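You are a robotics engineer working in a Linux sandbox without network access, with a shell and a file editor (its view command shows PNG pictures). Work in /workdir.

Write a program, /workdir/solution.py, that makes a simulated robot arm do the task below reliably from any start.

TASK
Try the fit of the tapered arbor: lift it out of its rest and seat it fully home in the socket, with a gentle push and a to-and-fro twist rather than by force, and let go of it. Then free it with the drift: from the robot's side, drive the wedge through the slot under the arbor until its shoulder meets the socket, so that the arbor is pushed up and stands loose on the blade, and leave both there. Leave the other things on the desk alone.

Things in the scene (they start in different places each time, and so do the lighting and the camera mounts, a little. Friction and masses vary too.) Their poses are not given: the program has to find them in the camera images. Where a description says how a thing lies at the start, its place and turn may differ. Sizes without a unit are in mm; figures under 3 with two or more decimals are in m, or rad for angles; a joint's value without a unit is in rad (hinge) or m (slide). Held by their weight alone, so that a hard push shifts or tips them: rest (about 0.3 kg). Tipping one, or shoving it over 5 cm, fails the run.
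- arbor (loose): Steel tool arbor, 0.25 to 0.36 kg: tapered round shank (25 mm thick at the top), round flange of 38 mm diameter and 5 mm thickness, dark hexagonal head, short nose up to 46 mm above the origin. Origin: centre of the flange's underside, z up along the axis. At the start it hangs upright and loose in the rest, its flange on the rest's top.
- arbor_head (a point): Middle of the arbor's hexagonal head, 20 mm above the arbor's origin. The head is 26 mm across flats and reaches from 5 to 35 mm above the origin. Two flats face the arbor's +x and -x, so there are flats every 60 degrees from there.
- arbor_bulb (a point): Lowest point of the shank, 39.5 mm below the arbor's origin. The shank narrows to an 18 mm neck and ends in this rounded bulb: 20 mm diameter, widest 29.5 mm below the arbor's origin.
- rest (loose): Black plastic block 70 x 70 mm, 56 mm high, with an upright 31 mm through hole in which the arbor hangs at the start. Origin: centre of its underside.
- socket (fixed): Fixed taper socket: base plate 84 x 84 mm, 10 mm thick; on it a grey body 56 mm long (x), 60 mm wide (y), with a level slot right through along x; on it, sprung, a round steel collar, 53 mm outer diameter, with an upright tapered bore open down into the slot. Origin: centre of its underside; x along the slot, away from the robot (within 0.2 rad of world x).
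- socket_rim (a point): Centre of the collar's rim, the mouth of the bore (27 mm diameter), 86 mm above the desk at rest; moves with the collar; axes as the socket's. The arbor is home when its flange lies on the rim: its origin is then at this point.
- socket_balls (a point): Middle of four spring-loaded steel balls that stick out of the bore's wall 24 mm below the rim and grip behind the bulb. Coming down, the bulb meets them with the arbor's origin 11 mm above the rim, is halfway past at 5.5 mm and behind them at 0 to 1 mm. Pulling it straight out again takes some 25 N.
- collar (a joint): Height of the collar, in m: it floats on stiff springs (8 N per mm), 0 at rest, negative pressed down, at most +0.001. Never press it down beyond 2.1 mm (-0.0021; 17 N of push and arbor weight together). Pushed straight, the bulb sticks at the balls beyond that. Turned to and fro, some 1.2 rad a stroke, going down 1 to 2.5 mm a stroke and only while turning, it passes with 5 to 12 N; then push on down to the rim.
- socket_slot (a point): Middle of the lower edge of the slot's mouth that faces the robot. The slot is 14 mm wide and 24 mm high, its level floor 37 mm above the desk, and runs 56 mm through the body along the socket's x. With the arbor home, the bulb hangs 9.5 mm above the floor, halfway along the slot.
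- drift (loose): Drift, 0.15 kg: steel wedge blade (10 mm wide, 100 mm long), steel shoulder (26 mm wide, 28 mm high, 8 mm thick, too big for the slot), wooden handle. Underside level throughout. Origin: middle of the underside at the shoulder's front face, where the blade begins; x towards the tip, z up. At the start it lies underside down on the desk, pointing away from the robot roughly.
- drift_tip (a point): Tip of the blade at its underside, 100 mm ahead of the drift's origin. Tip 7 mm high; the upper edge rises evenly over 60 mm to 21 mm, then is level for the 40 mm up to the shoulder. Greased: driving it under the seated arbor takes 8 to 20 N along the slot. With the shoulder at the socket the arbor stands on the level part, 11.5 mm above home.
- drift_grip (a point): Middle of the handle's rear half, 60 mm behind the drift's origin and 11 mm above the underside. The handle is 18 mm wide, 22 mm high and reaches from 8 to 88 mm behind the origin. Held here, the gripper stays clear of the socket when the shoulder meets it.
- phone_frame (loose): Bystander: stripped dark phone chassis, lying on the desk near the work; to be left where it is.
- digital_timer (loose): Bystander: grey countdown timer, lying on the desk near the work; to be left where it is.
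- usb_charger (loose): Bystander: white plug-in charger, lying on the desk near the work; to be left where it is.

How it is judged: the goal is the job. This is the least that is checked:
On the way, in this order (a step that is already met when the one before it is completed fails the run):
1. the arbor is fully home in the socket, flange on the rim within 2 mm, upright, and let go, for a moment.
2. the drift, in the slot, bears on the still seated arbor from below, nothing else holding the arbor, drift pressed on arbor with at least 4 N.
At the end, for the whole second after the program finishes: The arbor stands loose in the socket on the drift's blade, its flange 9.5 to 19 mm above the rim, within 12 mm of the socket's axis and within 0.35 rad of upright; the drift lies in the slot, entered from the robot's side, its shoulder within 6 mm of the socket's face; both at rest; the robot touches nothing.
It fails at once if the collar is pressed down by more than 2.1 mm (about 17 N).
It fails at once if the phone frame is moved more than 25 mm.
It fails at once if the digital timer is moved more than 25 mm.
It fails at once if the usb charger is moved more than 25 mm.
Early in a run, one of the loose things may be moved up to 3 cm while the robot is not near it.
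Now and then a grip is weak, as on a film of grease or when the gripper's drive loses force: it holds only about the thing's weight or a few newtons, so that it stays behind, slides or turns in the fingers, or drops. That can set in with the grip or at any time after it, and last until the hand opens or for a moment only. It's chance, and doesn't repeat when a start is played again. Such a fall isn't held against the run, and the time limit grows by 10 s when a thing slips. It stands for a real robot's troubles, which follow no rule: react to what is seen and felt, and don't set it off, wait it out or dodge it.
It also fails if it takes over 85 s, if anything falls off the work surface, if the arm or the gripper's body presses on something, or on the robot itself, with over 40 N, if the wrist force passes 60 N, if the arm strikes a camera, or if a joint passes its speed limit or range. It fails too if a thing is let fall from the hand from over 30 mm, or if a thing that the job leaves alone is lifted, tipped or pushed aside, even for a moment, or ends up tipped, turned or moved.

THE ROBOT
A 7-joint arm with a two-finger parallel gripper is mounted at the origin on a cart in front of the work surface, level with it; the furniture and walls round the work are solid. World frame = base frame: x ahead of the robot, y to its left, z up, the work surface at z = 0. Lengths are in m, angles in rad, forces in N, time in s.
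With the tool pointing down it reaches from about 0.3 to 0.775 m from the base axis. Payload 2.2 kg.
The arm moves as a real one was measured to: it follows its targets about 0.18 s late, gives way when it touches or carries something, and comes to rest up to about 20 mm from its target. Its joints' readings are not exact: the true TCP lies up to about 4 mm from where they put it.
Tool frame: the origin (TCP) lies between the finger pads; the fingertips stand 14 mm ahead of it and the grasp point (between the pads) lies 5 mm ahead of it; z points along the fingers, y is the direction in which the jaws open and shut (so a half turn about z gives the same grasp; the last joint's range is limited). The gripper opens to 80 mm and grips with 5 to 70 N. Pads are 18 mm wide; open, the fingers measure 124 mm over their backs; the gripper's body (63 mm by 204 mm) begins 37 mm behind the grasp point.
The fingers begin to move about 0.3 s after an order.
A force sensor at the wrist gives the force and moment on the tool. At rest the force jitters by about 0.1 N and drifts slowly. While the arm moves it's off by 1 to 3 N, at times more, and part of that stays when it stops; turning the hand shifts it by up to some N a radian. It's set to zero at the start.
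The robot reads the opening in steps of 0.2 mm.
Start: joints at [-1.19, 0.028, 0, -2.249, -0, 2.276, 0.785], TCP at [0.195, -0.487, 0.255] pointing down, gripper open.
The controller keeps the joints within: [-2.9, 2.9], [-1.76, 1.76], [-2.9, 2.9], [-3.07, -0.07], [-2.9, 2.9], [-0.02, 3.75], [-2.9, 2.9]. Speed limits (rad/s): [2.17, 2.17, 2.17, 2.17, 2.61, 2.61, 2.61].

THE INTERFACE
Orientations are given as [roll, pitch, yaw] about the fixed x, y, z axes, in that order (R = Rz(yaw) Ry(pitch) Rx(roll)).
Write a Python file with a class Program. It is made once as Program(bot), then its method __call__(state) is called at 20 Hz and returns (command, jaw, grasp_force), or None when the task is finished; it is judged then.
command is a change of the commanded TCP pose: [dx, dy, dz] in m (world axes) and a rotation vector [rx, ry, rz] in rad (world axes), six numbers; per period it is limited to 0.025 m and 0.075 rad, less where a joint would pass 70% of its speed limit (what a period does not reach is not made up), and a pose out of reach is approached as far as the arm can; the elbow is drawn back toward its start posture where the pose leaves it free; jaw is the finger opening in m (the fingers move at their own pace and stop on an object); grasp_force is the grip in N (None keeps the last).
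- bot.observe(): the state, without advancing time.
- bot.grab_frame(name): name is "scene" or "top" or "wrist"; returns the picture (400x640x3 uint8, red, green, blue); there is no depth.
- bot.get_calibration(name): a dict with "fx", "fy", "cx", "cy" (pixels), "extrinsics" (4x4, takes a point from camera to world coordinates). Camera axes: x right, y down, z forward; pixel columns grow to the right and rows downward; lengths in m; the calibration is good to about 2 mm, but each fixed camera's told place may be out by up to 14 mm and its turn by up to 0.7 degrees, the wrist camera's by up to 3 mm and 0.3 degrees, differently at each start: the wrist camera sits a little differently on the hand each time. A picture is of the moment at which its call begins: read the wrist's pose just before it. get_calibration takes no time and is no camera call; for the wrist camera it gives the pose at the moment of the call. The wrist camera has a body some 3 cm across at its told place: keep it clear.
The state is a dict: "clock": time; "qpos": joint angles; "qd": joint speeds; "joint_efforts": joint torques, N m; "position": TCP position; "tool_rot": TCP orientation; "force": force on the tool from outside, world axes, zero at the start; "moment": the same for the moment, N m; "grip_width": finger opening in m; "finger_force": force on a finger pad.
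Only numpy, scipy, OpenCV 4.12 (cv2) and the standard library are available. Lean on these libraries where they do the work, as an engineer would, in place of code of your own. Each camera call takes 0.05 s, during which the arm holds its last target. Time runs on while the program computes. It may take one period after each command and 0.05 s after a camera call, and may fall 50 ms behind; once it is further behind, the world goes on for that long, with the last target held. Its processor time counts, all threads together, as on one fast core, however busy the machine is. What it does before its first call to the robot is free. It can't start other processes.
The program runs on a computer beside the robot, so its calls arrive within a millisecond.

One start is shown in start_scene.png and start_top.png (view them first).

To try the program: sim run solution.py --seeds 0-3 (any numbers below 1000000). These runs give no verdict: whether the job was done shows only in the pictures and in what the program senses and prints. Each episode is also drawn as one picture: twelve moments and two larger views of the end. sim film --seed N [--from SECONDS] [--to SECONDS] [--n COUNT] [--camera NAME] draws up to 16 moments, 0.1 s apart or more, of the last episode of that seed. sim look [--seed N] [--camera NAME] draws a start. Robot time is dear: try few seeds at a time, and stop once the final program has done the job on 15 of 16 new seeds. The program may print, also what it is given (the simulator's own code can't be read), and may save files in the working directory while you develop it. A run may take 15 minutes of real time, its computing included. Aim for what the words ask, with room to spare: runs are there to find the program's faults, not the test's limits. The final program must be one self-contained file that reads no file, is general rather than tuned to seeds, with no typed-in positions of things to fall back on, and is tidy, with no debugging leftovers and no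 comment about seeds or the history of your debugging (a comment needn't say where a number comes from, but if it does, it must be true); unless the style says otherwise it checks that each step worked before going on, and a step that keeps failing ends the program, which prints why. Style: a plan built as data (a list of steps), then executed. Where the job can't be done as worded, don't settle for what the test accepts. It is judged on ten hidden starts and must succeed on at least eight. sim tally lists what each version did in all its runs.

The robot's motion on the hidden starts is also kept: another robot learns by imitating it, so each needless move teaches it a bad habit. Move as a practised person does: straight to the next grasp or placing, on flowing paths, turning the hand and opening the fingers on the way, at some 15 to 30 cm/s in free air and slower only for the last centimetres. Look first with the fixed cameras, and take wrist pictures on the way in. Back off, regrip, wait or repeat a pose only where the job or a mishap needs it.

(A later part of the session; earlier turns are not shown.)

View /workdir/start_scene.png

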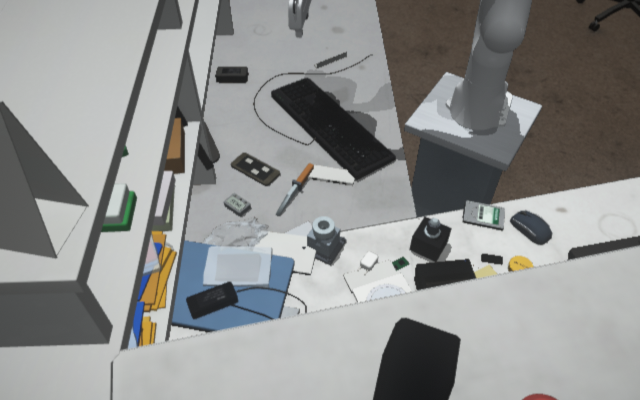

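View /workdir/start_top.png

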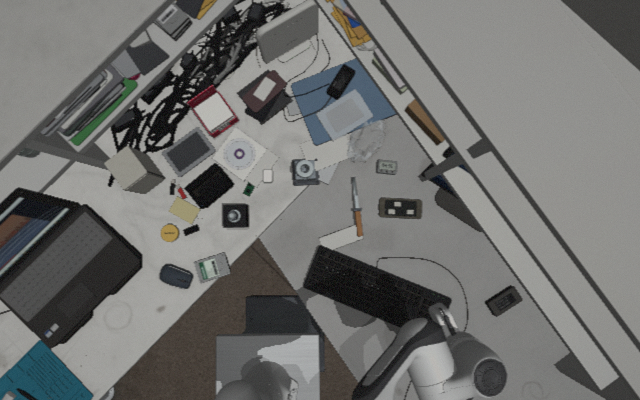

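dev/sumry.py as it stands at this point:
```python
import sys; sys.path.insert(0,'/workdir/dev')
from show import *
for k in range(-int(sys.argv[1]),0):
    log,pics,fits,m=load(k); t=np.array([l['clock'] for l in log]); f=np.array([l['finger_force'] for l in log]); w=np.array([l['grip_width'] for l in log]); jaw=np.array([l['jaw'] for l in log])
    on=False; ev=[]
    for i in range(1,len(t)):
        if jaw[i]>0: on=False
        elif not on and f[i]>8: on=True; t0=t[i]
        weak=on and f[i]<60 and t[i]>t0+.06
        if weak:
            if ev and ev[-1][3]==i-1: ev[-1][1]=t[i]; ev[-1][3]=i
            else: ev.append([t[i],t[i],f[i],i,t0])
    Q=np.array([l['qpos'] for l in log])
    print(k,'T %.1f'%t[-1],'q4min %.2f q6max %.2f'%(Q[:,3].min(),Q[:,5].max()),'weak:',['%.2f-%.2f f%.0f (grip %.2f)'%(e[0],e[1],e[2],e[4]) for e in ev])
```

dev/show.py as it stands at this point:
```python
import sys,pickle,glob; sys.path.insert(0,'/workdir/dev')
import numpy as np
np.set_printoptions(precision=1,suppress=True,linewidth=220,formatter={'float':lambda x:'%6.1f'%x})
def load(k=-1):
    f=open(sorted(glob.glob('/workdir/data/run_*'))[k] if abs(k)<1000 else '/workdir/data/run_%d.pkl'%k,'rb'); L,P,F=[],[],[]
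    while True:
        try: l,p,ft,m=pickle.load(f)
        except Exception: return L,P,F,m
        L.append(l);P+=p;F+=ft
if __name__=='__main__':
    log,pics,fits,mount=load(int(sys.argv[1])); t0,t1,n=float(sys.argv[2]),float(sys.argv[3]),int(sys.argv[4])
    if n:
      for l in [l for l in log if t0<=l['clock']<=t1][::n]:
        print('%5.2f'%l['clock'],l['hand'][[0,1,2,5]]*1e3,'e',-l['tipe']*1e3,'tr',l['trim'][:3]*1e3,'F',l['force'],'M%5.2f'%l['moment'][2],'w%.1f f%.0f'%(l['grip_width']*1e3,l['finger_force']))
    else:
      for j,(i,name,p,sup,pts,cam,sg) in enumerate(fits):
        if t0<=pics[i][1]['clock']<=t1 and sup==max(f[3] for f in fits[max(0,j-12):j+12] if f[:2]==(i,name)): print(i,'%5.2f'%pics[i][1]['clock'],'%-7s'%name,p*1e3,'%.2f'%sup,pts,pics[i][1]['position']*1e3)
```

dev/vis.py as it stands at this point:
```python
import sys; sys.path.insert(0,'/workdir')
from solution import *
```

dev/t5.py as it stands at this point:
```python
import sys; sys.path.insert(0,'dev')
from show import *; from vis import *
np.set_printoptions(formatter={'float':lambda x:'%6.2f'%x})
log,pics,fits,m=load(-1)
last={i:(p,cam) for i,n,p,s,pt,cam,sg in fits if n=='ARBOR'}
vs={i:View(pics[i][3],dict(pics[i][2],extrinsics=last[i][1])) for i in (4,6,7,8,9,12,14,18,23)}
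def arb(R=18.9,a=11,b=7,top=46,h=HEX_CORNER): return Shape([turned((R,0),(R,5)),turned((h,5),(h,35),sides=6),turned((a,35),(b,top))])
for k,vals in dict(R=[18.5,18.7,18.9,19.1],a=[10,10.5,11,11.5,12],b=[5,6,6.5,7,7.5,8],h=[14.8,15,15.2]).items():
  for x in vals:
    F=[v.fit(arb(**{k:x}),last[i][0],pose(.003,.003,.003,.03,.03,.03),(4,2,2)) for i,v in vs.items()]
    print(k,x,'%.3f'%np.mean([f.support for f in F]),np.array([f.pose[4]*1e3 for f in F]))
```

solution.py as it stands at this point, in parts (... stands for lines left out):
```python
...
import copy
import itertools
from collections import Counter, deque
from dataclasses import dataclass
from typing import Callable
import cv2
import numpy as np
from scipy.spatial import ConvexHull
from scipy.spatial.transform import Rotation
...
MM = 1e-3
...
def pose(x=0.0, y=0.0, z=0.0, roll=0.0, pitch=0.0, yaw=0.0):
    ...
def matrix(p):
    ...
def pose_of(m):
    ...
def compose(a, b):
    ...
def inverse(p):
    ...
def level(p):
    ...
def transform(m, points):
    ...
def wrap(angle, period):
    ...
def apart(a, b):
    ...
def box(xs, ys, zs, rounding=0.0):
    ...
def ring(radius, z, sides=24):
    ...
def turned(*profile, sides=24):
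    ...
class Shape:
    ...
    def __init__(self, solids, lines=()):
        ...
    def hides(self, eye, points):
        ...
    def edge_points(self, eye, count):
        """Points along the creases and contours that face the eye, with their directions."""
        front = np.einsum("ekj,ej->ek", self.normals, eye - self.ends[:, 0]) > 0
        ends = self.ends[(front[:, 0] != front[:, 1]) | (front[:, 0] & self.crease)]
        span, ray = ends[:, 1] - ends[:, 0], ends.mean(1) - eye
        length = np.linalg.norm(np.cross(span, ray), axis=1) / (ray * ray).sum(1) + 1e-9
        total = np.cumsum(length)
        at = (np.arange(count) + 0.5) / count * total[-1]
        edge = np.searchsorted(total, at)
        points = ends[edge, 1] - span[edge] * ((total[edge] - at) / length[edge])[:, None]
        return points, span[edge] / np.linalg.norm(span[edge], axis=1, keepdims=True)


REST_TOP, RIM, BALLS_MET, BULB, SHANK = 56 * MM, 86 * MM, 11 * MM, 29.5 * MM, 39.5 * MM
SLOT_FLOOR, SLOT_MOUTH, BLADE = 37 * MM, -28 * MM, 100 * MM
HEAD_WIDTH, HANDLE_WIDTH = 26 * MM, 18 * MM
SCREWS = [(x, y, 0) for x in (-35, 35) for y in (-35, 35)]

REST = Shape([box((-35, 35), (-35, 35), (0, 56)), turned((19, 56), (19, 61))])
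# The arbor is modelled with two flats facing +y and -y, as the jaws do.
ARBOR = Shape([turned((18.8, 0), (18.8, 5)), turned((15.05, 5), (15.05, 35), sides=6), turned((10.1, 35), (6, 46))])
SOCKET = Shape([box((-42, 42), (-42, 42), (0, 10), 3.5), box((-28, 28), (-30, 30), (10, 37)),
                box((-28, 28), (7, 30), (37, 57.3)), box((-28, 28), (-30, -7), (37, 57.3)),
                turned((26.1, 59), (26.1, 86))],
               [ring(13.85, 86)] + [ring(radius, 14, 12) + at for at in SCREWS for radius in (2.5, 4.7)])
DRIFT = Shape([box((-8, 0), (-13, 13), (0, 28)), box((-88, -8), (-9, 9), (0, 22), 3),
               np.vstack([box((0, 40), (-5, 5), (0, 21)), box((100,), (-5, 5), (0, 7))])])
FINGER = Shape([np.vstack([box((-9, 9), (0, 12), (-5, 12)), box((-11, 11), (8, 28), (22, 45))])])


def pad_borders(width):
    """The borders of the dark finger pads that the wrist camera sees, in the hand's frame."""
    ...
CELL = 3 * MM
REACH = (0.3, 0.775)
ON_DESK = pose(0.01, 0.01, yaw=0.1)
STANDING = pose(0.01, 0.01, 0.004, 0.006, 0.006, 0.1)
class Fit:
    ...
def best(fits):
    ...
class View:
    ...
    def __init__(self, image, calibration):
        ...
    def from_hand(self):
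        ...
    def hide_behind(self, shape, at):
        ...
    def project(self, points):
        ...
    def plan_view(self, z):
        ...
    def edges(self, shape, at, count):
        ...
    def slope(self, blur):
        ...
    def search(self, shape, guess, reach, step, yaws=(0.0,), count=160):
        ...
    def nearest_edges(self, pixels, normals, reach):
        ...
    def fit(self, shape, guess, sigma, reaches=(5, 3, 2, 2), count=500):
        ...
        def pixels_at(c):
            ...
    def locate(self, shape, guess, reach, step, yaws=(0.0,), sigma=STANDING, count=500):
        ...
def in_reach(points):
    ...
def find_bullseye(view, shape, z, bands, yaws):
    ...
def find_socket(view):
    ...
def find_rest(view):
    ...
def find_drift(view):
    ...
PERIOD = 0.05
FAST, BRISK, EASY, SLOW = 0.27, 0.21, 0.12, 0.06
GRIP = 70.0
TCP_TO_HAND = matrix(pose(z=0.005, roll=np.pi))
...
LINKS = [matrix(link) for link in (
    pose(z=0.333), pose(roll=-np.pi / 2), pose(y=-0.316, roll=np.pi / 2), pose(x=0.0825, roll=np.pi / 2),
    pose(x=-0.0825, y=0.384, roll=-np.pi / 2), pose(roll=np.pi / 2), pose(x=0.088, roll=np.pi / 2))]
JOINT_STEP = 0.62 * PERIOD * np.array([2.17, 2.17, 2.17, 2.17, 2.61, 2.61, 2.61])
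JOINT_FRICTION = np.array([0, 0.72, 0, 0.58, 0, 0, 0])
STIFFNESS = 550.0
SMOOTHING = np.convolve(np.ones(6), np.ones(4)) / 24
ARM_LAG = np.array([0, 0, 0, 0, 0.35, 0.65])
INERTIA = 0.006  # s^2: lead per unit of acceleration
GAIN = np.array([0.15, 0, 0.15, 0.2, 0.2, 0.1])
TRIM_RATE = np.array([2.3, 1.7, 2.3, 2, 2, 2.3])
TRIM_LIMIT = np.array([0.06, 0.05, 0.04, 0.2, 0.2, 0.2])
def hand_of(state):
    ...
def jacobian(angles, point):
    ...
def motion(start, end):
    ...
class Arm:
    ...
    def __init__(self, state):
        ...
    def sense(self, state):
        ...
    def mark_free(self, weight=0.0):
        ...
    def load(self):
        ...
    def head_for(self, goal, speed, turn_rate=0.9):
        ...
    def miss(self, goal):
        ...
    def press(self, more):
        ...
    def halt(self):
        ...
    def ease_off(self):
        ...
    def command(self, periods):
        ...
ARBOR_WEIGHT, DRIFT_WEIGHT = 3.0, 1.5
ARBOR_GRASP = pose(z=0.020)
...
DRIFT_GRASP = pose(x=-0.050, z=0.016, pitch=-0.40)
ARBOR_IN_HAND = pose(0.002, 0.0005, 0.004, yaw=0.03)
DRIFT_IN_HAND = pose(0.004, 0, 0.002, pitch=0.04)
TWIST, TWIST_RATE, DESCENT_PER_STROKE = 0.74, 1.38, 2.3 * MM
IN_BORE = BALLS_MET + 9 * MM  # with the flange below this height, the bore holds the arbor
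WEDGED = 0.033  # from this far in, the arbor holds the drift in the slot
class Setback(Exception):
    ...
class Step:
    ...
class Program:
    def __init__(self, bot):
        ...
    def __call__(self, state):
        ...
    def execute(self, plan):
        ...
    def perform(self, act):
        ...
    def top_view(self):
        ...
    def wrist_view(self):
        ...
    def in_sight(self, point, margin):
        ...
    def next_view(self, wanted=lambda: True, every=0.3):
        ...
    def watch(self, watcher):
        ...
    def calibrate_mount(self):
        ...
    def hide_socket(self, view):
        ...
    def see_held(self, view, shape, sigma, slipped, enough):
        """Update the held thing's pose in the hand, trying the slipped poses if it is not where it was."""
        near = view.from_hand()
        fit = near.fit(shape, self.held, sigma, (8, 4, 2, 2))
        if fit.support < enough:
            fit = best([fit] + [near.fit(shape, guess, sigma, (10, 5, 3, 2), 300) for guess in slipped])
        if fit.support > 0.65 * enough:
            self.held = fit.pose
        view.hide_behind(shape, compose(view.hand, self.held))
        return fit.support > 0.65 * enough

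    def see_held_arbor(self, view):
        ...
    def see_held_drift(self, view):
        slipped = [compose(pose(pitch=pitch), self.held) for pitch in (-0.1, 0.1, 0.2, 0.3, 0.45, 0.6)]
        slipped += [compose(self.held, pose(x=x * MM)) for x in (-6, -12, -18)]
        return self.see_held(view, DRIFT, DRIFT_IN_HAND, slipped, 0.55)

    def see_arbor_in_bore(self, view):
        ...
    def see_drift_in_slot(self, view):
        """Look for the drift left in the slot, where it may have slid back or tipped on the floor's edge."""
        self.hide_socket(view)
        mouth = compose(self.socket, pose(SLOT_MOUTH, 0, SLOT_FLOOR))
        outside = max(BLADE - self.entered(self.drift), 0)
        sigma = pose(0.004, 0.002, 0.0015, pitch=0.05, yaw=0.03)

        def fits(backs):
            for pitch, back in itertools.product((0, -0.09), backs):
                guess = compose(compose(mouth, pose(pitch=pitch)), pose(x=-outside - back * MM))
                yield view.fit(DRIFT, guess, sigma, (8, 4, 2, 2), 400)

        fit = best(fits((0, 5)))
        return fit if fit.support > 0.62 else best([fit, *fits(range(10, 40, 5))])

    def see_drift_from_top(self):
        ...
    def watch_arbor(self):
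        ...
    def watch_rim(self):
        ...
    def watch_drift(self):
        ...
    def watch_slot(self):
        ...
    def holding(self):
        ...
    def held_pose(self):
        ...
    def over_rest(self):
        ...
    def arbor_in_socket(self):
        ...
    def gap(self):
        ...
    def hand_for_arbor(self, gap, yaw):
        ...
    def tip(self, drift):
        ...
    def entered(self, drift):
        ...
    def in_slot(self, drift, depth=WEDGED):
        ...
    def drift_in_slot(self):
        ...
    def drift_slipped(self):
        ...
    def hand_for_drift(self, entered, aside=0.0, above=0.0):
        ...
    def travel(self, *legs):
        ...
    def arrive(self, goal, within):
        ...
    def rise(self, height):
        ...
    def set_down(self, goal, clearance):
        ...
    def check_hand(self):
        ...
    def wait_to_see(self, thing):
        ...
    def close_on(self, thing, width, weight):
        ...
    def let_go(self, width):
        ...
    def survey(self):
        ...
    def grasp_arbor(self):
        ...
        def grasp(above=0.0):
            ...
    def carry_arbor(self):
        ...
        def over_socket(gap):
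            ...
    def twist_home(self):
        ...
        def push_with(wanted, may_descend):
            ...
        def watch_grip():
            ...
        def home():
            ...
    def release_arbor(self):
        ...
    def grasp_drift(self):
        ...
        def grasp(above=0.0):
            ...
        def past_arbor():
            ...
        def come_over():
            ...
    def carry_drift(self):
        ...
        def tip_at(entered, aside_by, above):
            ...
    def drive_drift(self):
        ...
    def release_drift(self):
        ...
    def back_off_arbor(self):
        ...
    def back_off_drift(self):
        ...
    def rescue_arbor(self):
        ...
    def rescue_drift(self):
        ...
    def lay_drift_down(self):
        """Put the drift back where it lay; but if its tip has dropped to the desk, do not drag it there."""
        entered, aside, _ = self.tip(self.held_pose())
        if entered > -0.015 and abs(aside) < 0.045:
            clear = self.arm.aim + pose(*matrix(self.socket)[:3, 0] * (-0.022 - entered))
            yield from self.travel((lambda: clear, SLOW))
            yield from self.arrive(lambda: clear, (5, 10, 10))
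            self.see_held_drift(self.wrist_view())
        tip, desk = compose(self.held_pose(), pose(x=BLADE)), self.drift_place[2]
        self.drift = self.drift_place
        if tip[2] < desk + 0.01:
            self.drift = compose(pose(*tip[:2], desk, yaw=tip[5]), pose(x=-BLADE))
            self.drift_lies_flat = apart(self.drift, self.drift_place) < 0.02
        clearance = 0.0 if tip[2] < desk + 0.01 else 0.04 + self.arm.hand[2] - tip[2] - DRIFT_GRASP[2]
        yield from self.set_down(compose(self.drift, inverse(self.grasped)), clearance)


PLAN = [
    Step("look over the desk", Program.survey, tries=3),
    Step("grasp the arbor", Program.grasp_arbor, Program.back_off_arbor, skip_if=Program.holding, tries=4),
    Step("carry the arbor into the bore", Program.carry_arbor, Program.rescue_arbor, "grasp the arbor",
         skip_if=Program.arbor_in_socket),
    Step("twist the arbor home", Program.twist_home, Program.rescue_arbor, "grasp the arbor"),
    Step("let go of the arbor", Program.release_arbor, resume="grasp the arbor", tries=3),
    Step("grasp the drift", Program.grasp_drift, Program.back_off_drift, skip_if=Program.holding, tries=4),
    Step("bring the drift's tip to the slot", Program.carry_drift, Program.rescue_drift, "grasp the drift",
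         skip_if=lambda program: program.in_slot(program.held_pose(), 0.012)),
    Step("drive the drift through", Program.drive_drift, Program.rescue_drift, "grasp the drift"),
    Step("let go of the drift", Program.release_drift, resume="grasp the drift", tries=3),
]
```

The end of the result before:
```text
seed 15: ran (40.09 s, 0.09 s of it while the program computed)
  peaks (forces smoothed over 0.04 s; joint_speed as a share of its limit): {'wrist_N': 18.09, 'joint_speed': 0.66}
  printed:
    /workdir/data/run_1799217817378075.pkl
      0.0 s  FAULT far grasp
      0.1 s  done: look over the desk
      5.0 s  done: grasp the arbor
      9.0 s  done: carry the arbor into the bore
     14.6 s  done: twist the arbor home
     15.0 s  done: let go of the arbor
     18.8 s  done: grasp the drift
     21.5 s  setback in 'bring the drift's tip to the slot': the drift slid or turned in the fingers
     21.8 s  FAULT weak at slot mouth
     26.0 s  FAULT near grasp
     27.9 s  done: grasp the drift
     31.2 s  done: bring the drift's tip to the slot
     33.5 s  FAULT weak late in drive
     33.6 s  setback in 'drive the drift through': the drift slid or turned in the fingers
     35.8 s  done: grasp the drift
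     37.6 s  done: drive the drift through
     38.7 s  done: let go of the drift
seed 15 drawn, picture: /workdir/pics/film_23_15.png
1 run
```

```bash
cd /workdir && python3 dev/sumry.py 1; python3 dev/show.py -1 20.5 28 3; python3 dev/show.py -1 18.6 40 0 | grep DRIFT; python3 dev/show.py -1 33 38 2; python3 dev/end.py 1; sim film --seed 15 --from 20.5 --to 28 --n 12
```

View /workdir/pics/part_4_15.png

```text
-1 T 36.1 q4min -2.67 q6max 3.47 weak: ['19.39-19.44 f52 (grip 18.84)']
20.54 [ 481.2 -141.0   83.6   -1.9] e [   3.3    1.1   -2.1    3.2    9.1   35.5] tr [  -1.6   -2.6    3.5] F [  -2.8   -0.1   -1.5] M 0.05 w17.5 f70
20.74 [ 471.1 -108.6   90.8 -121.3] e [   1.5    1.1   -3.1    2.4   14.5   14.6] tr [  -1.9   -2.7    3.8] F [  -2.5   -0.5   -2.1] M-0.03 w17.5 f70
20.89 [ 467.2  -83.7   95.4 -169.5] e [   1.4    3.6   -2.8   -4.3   14.2   28.7] tr [  -2.2   -3.2    4.4] F [  -1.9   -0.1   -1.0] M 0.04 w17.5 f70
21.09 [ 468.3  -57.0   97.1 -201.5] e [  -1.7    3.2    0.4  -11.1    4.3   21.8] tr [  -2.1   -3.8    4.5] F [  -1.3    0.6   -1.9] M 0.09 w17.5 f70
21.24 [ 468.7  -47.3   93.8 -219.8] e [  -5.5   -0.1    0.0   -7.8    3.9    4.3] tr [  -0.9   -3.9    4.3] F [  -1.9   -0.2   -1.4] M 0.01 w17.5 f70
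21.44 [ 473.5  -38.5   86.1 -230.9] e [  -6.6   -5.4    1.7   -5.0    6.6   -6.8] tr [   1.4   -2.7    4.0] F [  -1.6    0.3   -1.6] M 0.01 w17.5 f70
21.64 [ 480.9  -31.5   77.9 -229.6] e [  -2.6   -3.9    1.8   -2.6    3.4   -5.6] tr [   2.9   -1.5    3.4] F [  -1.4    0.2   -1.8] M 0.04 w17.5 f70
21.79 [ 483.8  -29.2   72.1 -227.8] e [  -1.4   -2.9   -0.6   -3.3    3.7   -3.8] tr [   3.6   -0.7    3.1] F [  -1.8    0.4   -2.3] M 0.04 w17.5 f70
21.94 [ 488.8  -30.9   70.8 -212.3] e [   3.5   -0.6   -0.7   -1.8   -3.6    4.5] tr [   3.1   -0.3    3.5] F [  -1.8    1.2   -1.9] M 0.07 w17.9 f70
22.09 [ 493.3  -46.2   71.8 -167.2] e [   5.9   -0.7    2.3   -7.3  -15.8    9.2] tr [   2.3   -0.3    3.3] F [  -0.9    1.2   -1.6] M 0.07 w17.9 f70
22.24 [ 495.4  -74.7   72.4 -100.6] e [   3.6   -3.3    3.3   -9.7  -18.0   -0.0] tr [   1.9   -0.1    3.0] F [  -2.1   -0.1   -2.2] M 0.06 w17.9 f70
22.39 [ 494.5 -107.4   72.8  -40.5] e [  -2.3   -8.3    1.8   -1.6   -6.9  -25.1] tr [   1.9    0.3    2.8] F [  -2.0   -0.8   -0.3] M 0.01 w17.9 f70
22.54 [ 497.5 -137.5   72.5   35.8] e [  -3.9   -8.7   -0.2   -0.1    3.6  -34.0] tr [   2.2    0.8    2.8] F [  -1.2   -0.7   -0.7] M 0.06 w17.9 f70
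22.69 [ 503.0 -166.2   72.6  122.1] e [  -2.9   -6.0   -0.7    0.1    7.5  -32.8] tr [   2.5    1.3    2.9] F [  -2.5   -0.3   -1.7] M 0.08 w17.9 f70
22.84 [ 507.7 -196.3   72.8  208.8] e [  -2.6   -4.6   -0.9    0.8    9.4  -31.2] tr [   2.7    1.6    2.9] F [  -2.5    0.3   -0.5] M 0.08 w17.9 f70
22.99 [ 512.3 -227.0   72.9  294.8] e [  -2.6   -3.8   -0.7    2.1    9.7  -30.4] tr [   3.0    1.8    3.0] F [  -1.7   -0.4   -0.7] M 0.06 w17.9 f70
23.14 [ 516.8 -255.4   72.9  372.9] e [  -2.1   -2.5   -0.3    4.1    6.8  -34.6] tr [   3.2    2.0    3.0] F [  -1.7   -1.5   -2.4] M 0.02 w17.9 f70
23.29 [ 520.8 -275.3   72.0  425.7] e [  -0.6   -2.0   -0.1    4.5   -0.2  -38.5] tr [   3.4    2.4    3.1] F [  -2.4   -1.9   -2.2] M 0.01 w17.9 f70
23.44 [ 524.7 -283.3   70.8  454.6] e [   1.7   -2.1   -0.4    0.9   -5.3  -27.4] tr [   3.1    2.9    3.2] F [  -2.6   -1.2   -1.6] M 0.04 w17.9 f70
23.59 [ 526.3 -284.6   69.9  472.5] e [   2.1   -0.8   -0.4   -2.4   -7.2  -10.1] tr [   2.4    3.2    3.3] F [  -2.5   -1.6   -0.7] M 0.01 w17.9 f70
23.74 [ 525.6 -283.7   65.8  483.2] e [   0.5    1.8    0.9   -0.9   -6.1    0.6] tr [   2.1    3.0    3.2] F [  -2.8   -1.3    0.4] M 0.01 w17.9 f70
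23.89 [ 523.5 -282.5   54.6  486.8] e [  -2.4    4.2    2.5    9.7    1.5    4.2] tr [   2.3    2.6    2.8] F [  -3.2   -0.8   -1.0] M 0.04 w17.9 f70
24.04 [ 523.3 -281.9   40.5  487.3] e [  -2.8    5.1    4.3   13.8    3.5    4.6] tr [   2.9    1.8    2.1] F [  -2.8   -1.1   -1.3] M 0.05 w17.9 f70
24.19 [ 524.2 -281.7   26.8  486.1] e [  -1.7    5.1    3.2   11.9    0.6    3.5] tr [   3.5    0.8    1.1] F [  -2.5   -1.8   -1.2] M 0.06 w17.9 f70
24.34 [ 524.9 -281.5   18.3  485.4] e [  -0.8    5.1    2.5   10.2   -2.2    2.7] tr [   3.8   -0.3    0.4] F [  -7.1    1.2    6.6] M 0.40 w17.9 f70
24.49 [ 525.1 -281.4   17.6  485.4] e [  -0.6    5.1    4.8   10.0   -2.7    2.8] tr [   4.0   -1.6   -1.1] F [  -7.4    1.9    7.0] M 0.50 w17.9 f70
24.64 [ 525.3 -281.3   16.5  485.3] e [  -0.4    5.2    3.8    9.4   -1.8    2.6] tr [   4.2   -3.0   -2.6] F [  -6.9    2.4    6.9] M 0.53 w17.9 f70
24.79 [ 525.5 -281.2   15.2  485.4] e [  -0.1    5.2    2.3    7.7   -0.5    2.7] tr [   4.3   -4.3   -3.5] F [  -7.1    2.9    6.6] M 0.56 w17.9 f70
24.94 [ 526.1 -281.8   14.6  485.7] e [   0.5    4.4    1.7    4.7   -0.5    3.0] tr [   4.2   -5.5   -4.1] F [  -5.9    2.3    6.6] M 0.52 w17.9 f70
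25.09 [ 527.3 -283.7   14.5  485.4] e [   1.9    2.1    1.7    0.3   -0.6    2.7] tr [   3.7   -6.2   -4.7] F [  -4.8    2.2    5.5] M 0.46 w17.9 f70
25.24 [ 527.8 -284.7   14.5  484.8] e [   2.6    1.0    1.8   -1.0   -1.5    2.2] tr [   2.9   -6.6   -5.3] F [  -3.5    2.4    5.2] M 0.40 w17.9 f70
25.39 [ 527.9 -284.8   14.4  483.9] e [   2.7    0.8    2.0   -0.7   -3.3    1.2] tr [   2.0   -6.8   -5.9] F [  -4.6    2.9    6.6] M 0.47 w17.9 f70
25.54 [ 527.8 -284.9   14.3  483.1] e [   2.7    0.7    2.2   -0.1   -5.1    0.4] tr [   1.0   -7.0   -6.7] F [  -4.2    3.0    6.8] M 0.48 w17.9 f70
25.69 [ 527.8 -284.9   14.1  482.7] e [   2.7    0.6    2.2    0.2   -6.5   -0.0] tr [   0.1   -7.1   -7.4] F [  -4.0    2.9    6.5] M 0.48 w17.9 f70
25.84 [ 527.6 -285.0   13.6  482.4] e [   2.6    0.4    1.8   -0.2   -6.9   -0.3] tr [  -0.8   -7.2   -8.1] F [  -3.8    3.0    6.6] M 0.45 w17.9 f70
25.99 [ 527.5 -285.1   13.2  482.2] e [   0.0   -0.1   -0.0   -0.8   -7.3   -0.4] tr [   3.4    2.4    3.1] F [  -5.3    4.1   10.4] M 0.60 w17.7 f70
26.14 [ 528.0 -284.8   13.4  479.5] e [   0.4    0.3    0.1   -1.5   -5.6   -3.1] tr [   3.3    2.3    3.0] F [  -4.3   -1.7    1.9] M 0.10 w17.7 f70
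26.29 [ 529.0 -283.4   13.3  477.9] e [   1.5    1.6    0.0   -3.2   -2.9   -4.7] tr [   2.9    2.1    3.0] F [  -2.4   -1.0   -0.1] M 0.03 w19.7 f0
26.44 [ 530.1 -280.5   12.5  477.9] e [   2.6    4.6   -0.7   -0.4   -2.0   -4.7] tr [   2.1    1.1    3.2] F [  -2.4   -0.9   -0.0] M 0.06 w33.4 f0
26.64 [ 529.7 -280.6   12.1  478.0] e [   2.2    4.4   -1.2   -0.0   -1.7   -4.7] tr [   1.0   -0.5    3.7] F [  -2.5   -0.9   -0.2] M 0.05 w37.9 f0
26.84 [ 529.0 -282.4   12.5  479.5] e [   0.9    2.3   -0.8   -2.9   -1.1   -3.2] tr [   0.4   -1.5    4.1] F [  -2.2   -1.0   -0.2] M 0.03 w40.0 f0
26.99 [ 530.1 -282.4   13.0  481.3] e [  -0.6    1.0   -0.5   -5.3   -0.9   -1.4] tr [   0.4   -1.9    4.3] F [  -2.4   -0.8   -0.2] M 0.05 w40.0 f0
27.19 [ 535.8 -280.9   13.5  488.9] e [  -0.9   -0.7   -0.4  -12.3   -1.2    6.2] tr [   0.6   -1.8    4.5] F [  -2.6   -1.0    0.2] M 0.05 w40.0 f0
27.34 [ 539.7 -279.3   13.9  492.7] e [  -0.0   -0.6   -0.3  -15.9   -1.3   10.1] tr [   0.9   -1.7    4.6] F [  -3.0   -1.1   -0.3] M 0.06 w40.0 f0
27.49 [ 542.1 -278.4   14.0  492.2] e [   0.4   -0.7   -0.4  -14.4   -1.0    9.4] tr [   0.8   -1.5    4.7] F [  -2.7   -0.8   -0.3] M 0.06 w40.0 f0
27.64 [ 543.2 -278.1   14.0  488.0] e [   1.1   -0.6   -0.4   -9.8   -0.7    5.0] tr [   0.5   -1.3    4.8] F [  -2.8   -0.8   -0.1] M 0.06 w37.9 f0
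27.79 [ 543.1 -278.1   13.9  482.2] e [   1.0   -0.7   -0.6   -5.4   -0.9   -0.9] tr [   0.1   -1.2    5.0] F [  -2.7   -0.7   -0.1] M 0.06 w24.3 f0
27.99 [ 542.8 -277.9   13.7  475.5] e [   1.3   -1.4   -0.5   -0.3   -1.3   -7.6] tr [  -0.4   -0.8    5.3] F [  -2.6   -1.2   -0.4] M 0.05 w17.7 f70
38 18.84 DRIFT   [  55.3    0.2  -40.6    0.0  408.7    5.4] 0.72 345 [ 523.7 -286.7   18.7]
39 19.14 DRIFT   [  55.2    0.2  -40.8    0.0  413.8    5.4] 0.74 323 [ 523.9 -286.9   19.5]
40 19.44 DRIFT   [  52.5    0.2  -43.9    0.0  431.4    5.4] 0.68 344 [ 523.3 -286.9   32.0]
41 19.74 DRIFT   [  50.5    0.2  -46.2    0.0  427.9    5.4] 0.68 331 [ 517.3 -268.3   51.4]
42 20.04 DRIFT   [  50.5    0.2  -46.2    0.0  427.7    5.4] 0.66 338 [ 505.9 -225.9   67.1]
43 20.34 DRIFT   [  50.6    0.2  -46.0    0.0  424.8    5.4] 0.66 338 [ 490.1 -174.1   79.1]
44 20.64 DRIFT   [  50.6    0.2  -45.8    0.0  423.7    5.4] 0.62 339 [ 474.0 -125.9   92.2]
45 20.94 DRIFT   [  50.7    0.2  -45.7    0.0  422.5    5.4] 0.62 339 [ 464.6  -76.5  101.1]
46 21.24 DRIFT   [  50.7    0.2  -45.6    0.0  420.7    5.4] 0.60 337 [ 466.7  -46.8   98.4]
47 21.54 DRIFT   [  44.5    0.2  -42.1    0.0  411.1    5.4] 0.53 197 [ 475.2  -34.2   86.9]
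48 26.44 DRIFT   [ 586.1 -254.2   -1.8    0.0   -0.0  482.7] 0.78 358 [ 528.3 -281.4   17.1]
49 26.74 DRIFT   [ 586.1 -254.5   -1.7    0.0    0.0  482.7] 0.78 356 [ 527.5 -282.6   16.7]
50 27.04 DRIFT   [ 586.4 -254.2   -1.5    0.0   -0.0  483.1] 0.74 357 [ 529.4 -283.2   17.7]
51 27.89 DRIFT   [  39.4    0.2  -32.6    0.0  400.9    8.3] 0.73 340 [ 541.2 -278.8   18.4]
52 28.19 DRIFT   [  39.4    0.2  -32.6    0.0  403.8    8.3] 0.71 331 [ 540.9 -279.2   20.2]
53 28.49 DRIFT   [  39.4    0.2  -32.6    0.0  404.3    8.3] 0.72 331 [ 539.6 -278.7   36.3]
54 28.79 DRIFT   [  39.4    0.2  -32.6    0.0  404.3    8.3] 0.76 332 [ 533.7 -258.8   55.4]
55 29.09 DRIFT   [  39.4    0.2  -32.6    0.0  403.4    8.3] 0.75 331 [ 522.4 -215.0   68.3]
56 29.39 DRIFT   [  39.5    0.2  -32.4    0.0  402.3    8.3] 0.75 331 [ 505.6 -161.4   78.9]
57 29.69 DRIFT   [  39.5    0.2  -32.3    0.0  403.0    8.3] 0.75 330 [ 486.6 -115.1   88.4]
58 29.99 DRIFT   [  39.5    0.2  -32.2    0.0  402.3    8.3] 0.76 330 [ 482.6  -74.4   97.9]
59 30.29 DRIFT   [  39.5    0.2  -32.2    0.0  402.8    8.3] 0.72 330 [ 485.4  -51.6   92.8]
60 30.59 DRIFT   [  39.5    0.2  -32.2    0.0  403.6    8.3] 0.68 330 [ 493.8  -36.3   80.6]
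61 30.89 DRIFT   [  39.4    0.2  -32.3    0.0  405.4    8.3] 0.66 330 [ 500.8  -30.8   67.9]
62 31.24 DRIFT   [  39.5    0.2  -32.3    0.0  404.6    8.3] 0.66 332 [ 504.5  -28.5   62.1]
63 31.54 DRIFT   [  39.5    0.2  -32.2    0.0  404.3    8.3] 0.65 331 [ 507.0  -29.0   62.5]
64 31.84 DRIFT   [  39.5    0.2  -32.2    0.0  404.7    8.3] 0.65 331 [ 508.9  -30.5   62.5]
65 32.14 DRIFT   [  39.5    0.2  -32.2    0.0  403.8    8.3] 0.62 331 [ 516.6  -31.5   61.9]
66 32.44 DRIFT   [  39.4    0.2  -32.3    0.0  404.6    8.3] 0.61 331 [ 527.5  -33.5   58.4]
67 32.74 DRIFT   [  39.6    0.2  -32.0    0.0  399.2    8.3] 0.64 328 [ 539.8  -36.5   54.4]
68 33.04 DRIFT   [  39.9    0.2  -31.6    0.0  391.7    8.3] 0.66 319 [ 550.2  -38.3   54.2]
69 33.34 DRIFT   [  40.4    0.2  -31.1    0.0  376.2    8.3] 0.67 323 [ 556.7  -39.3   55.0]
70 33.64 DRIFT   [  25.2    0.1  -23.1    0.0  314.6    8.3] 0.45 175 [ 576.1  -42.7   55.3]
71 34.19 DRIFT   [ 605.3  -50.0   34.2    0.0  -38.1 -221.4] 0.68 267 [ 572.2  -42.8   53.6]
72 34.49 DRIFT   [ 605.8  -50.1   33.6    0.0  -38.9 -221.9] 0.71 270 [ 571.3  -42.0   56.2]
73 34.79 DRIFT   [ 605.5  -50.1   33.5    0.0  -36.8 -222.2] 0.70 273 [ 571.0  -40.9   56.3]
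74 35.09 DRIFT   [ 605.9  -49.9   34.3    0.0  -54.4 -220.3] 0.66 287 [ 561.3  -41.9   54.0]
75 35.79 DRIFT   [  41.7    0.0  -33.0    0.0  382.0    3.5] 0.61 329 [ 553.5  -38.2   51.6]
76 36.09 DRIFT   [  41.5    0.0  -32.7    0.0  394.2    3.5] 0.64 320 [ 553.6  -37.9   51.5]
33.04 [ 552.1  -38.7   49.6 -222.1] e [  -0.9    0.2   -2.5    2.1   -2.9   -1.1] tr [   3.5    4.3    1.2] F [  -7.1    1.4    2.6] M-0.01 w17.7 f70
33.19 [ 555.2  -39.2   50.2 -222.9] e [  -4.4    1.2   -1.8    3.2    3.6   -1.9] tr [   4.6    4.0    1.6] F [ -10.3    1.7    3.9] M-0.04 w17.7 f70
33.29 [ 557.4  -39.5   50.5 -223.0] e [  -5.7    1.6   -1.6    3.7    8.1   -2.0] tr [   5.8    3.7    2.2] F [ -14.3    2.1    4.8] M-0.06 w17.7 f70
33.44 [ 561.5  -39.8   50.5 -222.0] e [  -6.2    2.3   -1.4    4.3   17.5   -1.0] tr [   7.6    3.2    3.0] F [ -18.6    3.7    6.1] M-0.04 w17.7 f70
33.54 [ 566.4  -40.4   50.6 -221.8] e [  -5.2    2.5   -1.4    4.8   19.2   -0.9] tr [   8.9    2.7    3.4] F [ -10.6    1.5    1.4] M-0.04 w17.9 f70
33.64 [ 578.0  -43.1   50.6 -221.7] e [  -0.0   -0.0   -0.0    4.5   15.7   -0.7] tr [   4.2    3.2    4.0] F [  -8.7    1.2    1.9] M 0.06 w17.9 f70
33.79 [ 590.1  -45.8   50.4 -219.8] e [  12.1   -2.7   -0.2    2.3    0.5    1.2] tr [   0.5    3.9    4.0] F [  -6.6    1.2    3.0] M 0.11 w17.5 f70
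33.89 [ 589.5  -45.6   50.6 -219.8] e [  11.6   -2.6   -0.0    1.4   -7.1    1.1] tr [  -2.2    4.3    4.1] F [   2.2   -0.9   -0.9] M 0.12 w17.5 f70
33.99 [ 585.6  -45.1   50.2 -219.8] e [   7.6   -2.0   -0.5   -1.0  -12.8    1.2] tr [  -4.3    4.7    4.1] F [   0.1   -0.3   -0.3] M 0.05 w17.5 f70
34.09 [ 579.1  -44.1   49.1 -220.0] e [   1.2   -1.0   -1.6   -2.6   -7.8    0.9] tr [  -4.9    4.9    4.4] F [  -2.3   -0.6   -0.9] M 0.01 w23.8 f0
34.19 [ 574.0  -43.2   48.9 -220.3] e [  -3.9   -0.1   -1.7   -2.8   -1.6    0.6] tr [  -4.3    4.9    4.8] F [  -2.3    0.3   -0.2] M 0.02 w33.4 f0
34.34 [ 572.7  -42.8   51.0 -220.8] e [  -5.3    0.2    0.3   -1.9   -2.1    0.1] tr [  -2.4    4.9    4.9] F [  -2.0   -0.1    0.1] M 0.02 w37.9 f0
34.44 [ 573.1  -42.7   51.5 -220.6] e [  -4.9    0.4    0.9   -1.6   -3.1    0.3] tr [  -1.3    4.8    4.7] F [  -2.0   -0.2   -0.4] M 0.01 w37.9 f0
34.59 [ 573.3  -41.7   51.6 -220.7] e [  -4.0    1.3    1.0   -0.5   -1.6    0.2] tr [   0.2    4.6    4.3] F [  -2.0   -0.3   -0.2] M 0.03 w40.0 f0
34.69 [ 573.4  -41.3   51.5 -221.1] e [  -2.1    1.3    1.2    0.3    2.8   -0.1] tr [   0.8    4.4    4.1] F [  -1.7   -0.2   -0.1] M 0.03 w40.0 f0
34.79 [ 572.8  -41.3   51.7 -221.4] e [  -1.0    1.0    1.5    0.1    1.0   -0.4] tr [   1.0    4.2    3.8] F [  -1.0   -0.4   -0.0] M 0.02 w40.0 f0
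34.94 [ 568.5  -42.1   50.8 -221.6] e [   1.2   -1.0    1.4   -1.9    1.9   -0.4] tr [   0.8    4.3    3.3] F [  -1.1    0.2    0.1] M 0.01 w40.0 f0
35.04 [ 565.0  -42.4   49.8 -221.6] e [   1.5   -2.1    1.0   -3.4    3.4   -0.2] tr [   0.4    4.6    3.1] F [  -1.7   -0.1   -0.4] M 0.03 w40.0 f0
35.19 [ 559.8  -42.0   48.6 -221.3] e [   0.7   -2.5    0.5   -4.9    1.2    0.5] tr [   0.2    5.2    2.9] F [  -2.1   -0.2   -0.4] M 0.01 w40.0 f0
35.29 [ 557.2  -41.3   47.8 -221.0] e [   0.2   -2.2   -0.0   -5.2    2.5    1.0] tr [   0.1    5.6    2.9] F [  -2.1   -0.2   -0.3] M 0.01 w40.0 f0
35.39 [ 556.0  -40.7   47.3 -220.9] e [  -0.5   -1.7   -0.4   -4.8    1.7    1.2] tr [   0.2    5.9    2.9] F [  -1.8    0.0   -0.1] M 0.02 w40.0 f0
35.49 [ 555.4  -40.3   47.1 -221.1] e [  -0.8   -1.3   -0.5   -4.1    1.0    1.1] tr [   0.4    6.1    3.0] F [  -1.5    0.1   -0.0] M 0.03 w40.0 f0
35.59 [ 555.3  -39.8   47.1 -221.3] e [  -0.8   -0.8   -0.6   -3.2    0.5    0.9] tr [   0.6    6.3    3.2] F [  -1.5    0.3    0.0] M 0.02 w33.8 f0
35.69 [ 555.4  -39.2   47.1 -221.5] e [  -0.7   -0.3   -0.6   -2.2    0.4    0.7] tr [   0.7    6.3    3.3] F [  -1.4   -0.2    0.1] M 0.02 w24.3 f0
35.79 [ 555.5  -38.7   47.1 -221.4] e [  -0.6    0.3   -0.6   -1.3    0.5    0.8] tr [   0.9    6.3    3.3] F [  -2.5   -0.0    0.1] M-0.09 w17.7 f70
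35.94 [ 555.6  -38.4   47.0 -224.9] e [  -0.6    0.6   -0.6    0.8    0.5   -2.7] tr [   1.1    6.1    3.1] F [  -2.8   -0.5    0.3] M-0.12 w17.7 f70
36.04 [ 555.7  -38.4   47.1 -224.8] e [  -1.1    0.8   -0.8    0.8   -1.8   -2.9] tr [   1.3    6.0    3.0] F [  -4.6   -0.1    0.3] M-0.15 w17.7 f70
   bulb centre [  -1.8   -1.9   71.3] clear of blade top by 0.8 -1 socket 0.49 | drift [  -7.4    0.3    0.3    2.1  -64.7   -4.2] 0.26 | arbor [  -5.2   -4.0   14.5  -55.3 -121.9] 0.00
picture: /workdir/pics/part_4_15.png
```

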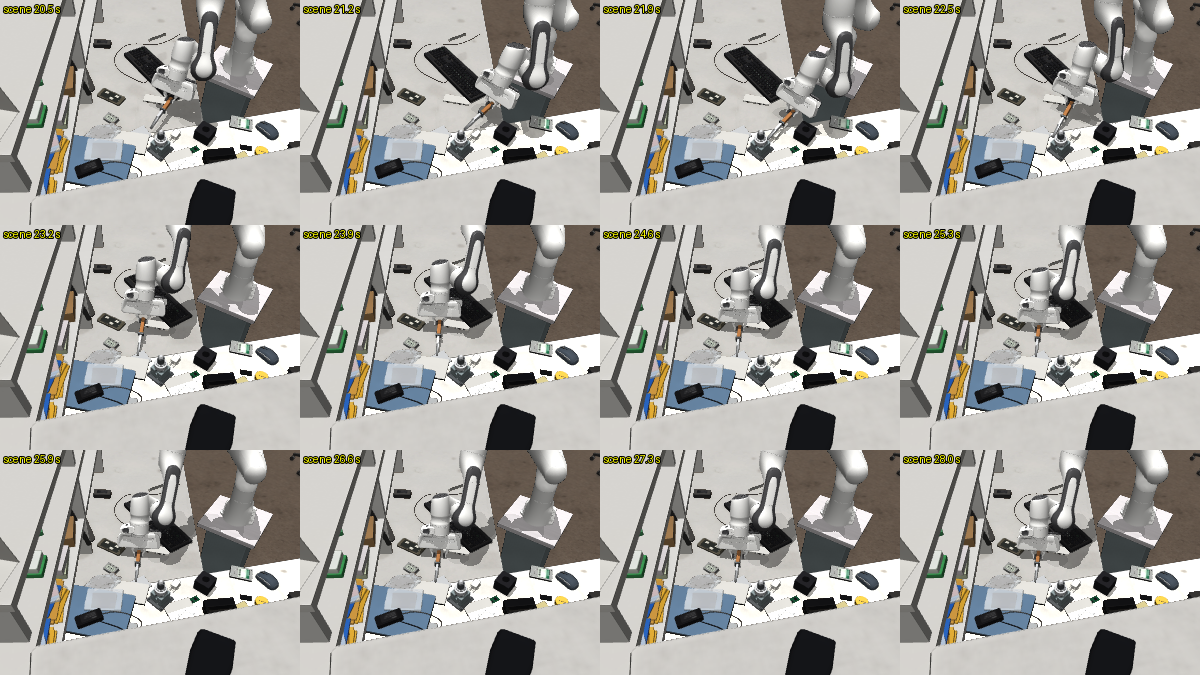

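```bash
cd /workdir && cat > dev/t5.py <<'E'
import sys,time,pickle,glob; sys.path.insert(0,'/workdir/dev')
from show import *; from vis import *
solids=[box((-8, 0), (-13, 13), (0, 28)), box((-88, -8), (-9, 9), (0, 22), 3), np.vstack([box((0, 40), (-5, 5), (0, 21)), box((100,), (-5, 5), (0, 7))])]
D2=Shape(solids,2*[[(x,-13,28),(x,13,28)] for x in (-8,0)])
for k in range(-len(glob.glob('/workdir/data/run_*')),0):
    log,pics,fits,m=load(k)
    held={}
    for f in fits:
        if f[1]=='DRIFT' and abs(f[2][0])<.06 and f[2][2]<-.02 and f[0] not in held: held[f[0]]=f
    for S in (DRIFT,D2):
      out=[]
      for i,f in list(held.items())[::2]:
        v=View(pics[i][3],pics[i][2]); v.camera=v.camera@m; v.hand=hand_of(pics[i][1])
        for side, yaw in ((1, 0), (-1, np.pi)):
            v.hide_behind(FINGER, compose(v.hand, pose(y=side * pics[i][1]["grip_width"] / 2, yaw=yaw)))
        n=v.from_hand(); p=f[2]
        a=n.fit(S,p,DRIFT_IN_HAND,(8,4,2,2))
        al=[n.fit(S,compose(p,pose(x=x*MM)),DRIFT_IN_HAND,(10,5,3,2),300) for x in (-6,-12,-18,6,12,18)]
        al=[g for g in al if abs(inverse(g.pose)[0]-inverse(a.pose)[0])>.003]
        out.append('%2.0f/%2.0f'%(a.support*100,best(al).support*100))
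      print(k,' '.join(out))
E
python3 dev/t5.py
```

```text
-8 69/53 64/51 65/54 73/59 70/57 73/55 71/55 72/57 70/56 63/54 62/47 43/35
-8 72/51 69/50 64/51 73/54 74/53 75/51 71/51 73/53 72/52 60/51 65/46 43/36
-7 75/56 77/60 80/62 81/65 79/64 76/60 77/60 74/58 74/59 70/60 62/50 45/37
-7 75/51 78/54 80/54 81/58 80/57 77/55 76/55 75/51 73/52 63/52 65/46 52/38
-6 72/60 75/61 78/64 27/20 72/56 71/56 75/61 76/62 74/58 75/59 73/57 71/61 70/55 26/38 73/58 64/51 42/35
-6 73/54 76/56 80/58 30/24 73/52 73/52 78/57 77/56 75/54 77/54 75/54 71/55 70/50 21/35 74/54 67/45 44/37
-5 73/55 67/50 71/52 75/58 76/57 75/55 79/57 73/58 72/53 52/37 40/33
-5 72/53 67/45 72/49 78/52 79/52 77/51 81/50 73/54 74/50 58/39 49/35
-4 
-4 
-3 62/47 67/51 47/44 56/51 54/50 60/55 70/62 65/58 57/47 61/49 58/49 60/52 59/49 59/49 66/49 67/53 39/34
-3 67/47 71/50 44/43 55/47 52/47 57/53 64/52 60/52 56/46 59/47 56/47 58/48 58/49 56/47 67/47 67/49 40/33
-2 63/50 65/51  8/ 9 66/50 70/51 70/53 70/50 68/53 67/50
-2 62/49 65/50  8/ 8 69/47 73/49 73/53 72/49 71/50 69/47
-1 77/58 68/59 65/59 61/55 62/61 73/64 72/62 76/65 75/66 72/62 65/54 65/55 61/54 63/57 66/54 65/54
-1 74/54 63/52 58/54 57/53 56/55 68/56 68/56 69/57 68/59 66/56 63/52 58/51 60/51 62/52 67/49 60/51
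```

```bash
cd /workdir && python3 - <<'E'
s=open('solution.py').read()
def rep(a,b,n=1):
    global s
    assert s.count(a)==n,(s.count(a),a)
    s=s.replace(a,b)
rep('''DRIFT = Shape([box((-8, 0)''','''# The shoulder's top edges are all that tells a slide along the handle, so they are drawn in twice more.
DRIFT = Shape([box((-8, 0)''')
rep("box((100,), (-5, 5), (0, 7))])])","box((100,), (-5, 5), (0, 7))])],\n              2 * [[(x, -13, 28), (x, 13, 28)] for x in (-8, 0)])")
rep('''            fit = best([fit] + [near.fit(shape, guess, sigma, (10, 5, 3, 2), 300) for guess in slipped])
''','''            other = best(near.fit(shape, guess, sigma, (10, 5, 3, 2), 300) for guess in slipped)
            if other.support > fit.support + 0.04:
                fit = other
''')
rep("return self.see_held(view, DRIFT, DRIFT_IN_HAND, slipped, 0.55)","return self.see_held(view, DRIFT, DRIFT_IN_HAND, slipped, 0.57)")
rep('''        return fit if fit.support > 0.62 else best([fit, *fits(range(10, 40, 5))])
''','''        return fit if fit.support > 0.62 else best([fit, *fits((-15, -10, -5, 10, 15, 20, 25, 30))])
''')
rep("pose(x=-outside - back * MM))","pose(x=-max(outside + back * MM, 0)))")
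rep("outside = max(BLADE - self.entered(self.drift), 0)","outside = BLADE - self.entered(self.drift)")
rep('''        yield from self.set_down(compose(self.drift, inverse(self.grasped)), clearance)
''','''        # With the hand turned as at the grasp, the desk tips the drift level again.
        hand = np.r_[inverse(self.held)[:3], inverse(self.grasped)[3:]]
        yield from self.set_down(compose(self.drift, hand), clearance)
''')
open('solution.py','w').write(s)
E
cat > dev/t6.py <<'E'
import sys,pickle,glob,cv2; sys.path.insert(0,'/workdir/dev'); sys.path.insert(0,'/workdir')
import numpy as np, solution as new, v8 as old
d=pickle.load(open(sorted(glob.glob('/workdir/data/start_*'))[0],'rb'))
print(type(d), d.keys() if hasattr(d,'keys') else [type(x) for x in d])
E
python3 dev/t6.py; ls dev; grep -l "data/t" dev/*.py
```

```text
<class 'dict'> dict_keys(['state', 'top_cal', 'top', 'scene_cal', 'scene', 'wrist_cal', 'wrist'])
ctl.py
dbg.py
draw.py
end.py
fa.py
fault.py
fb.py
fc.py
fr.py
fr2.py
ident.py
ik.py
jac.py
lag.py
part1.py
pic.py
probe0.py
probe1.py
run.sh
show.py
sumry.py
t1.py
t2.py
t3.py
t4.py
t5.py
t6.py
tail.py
v.py
v8.py
vis.py
vis_old.py
wob.py
```

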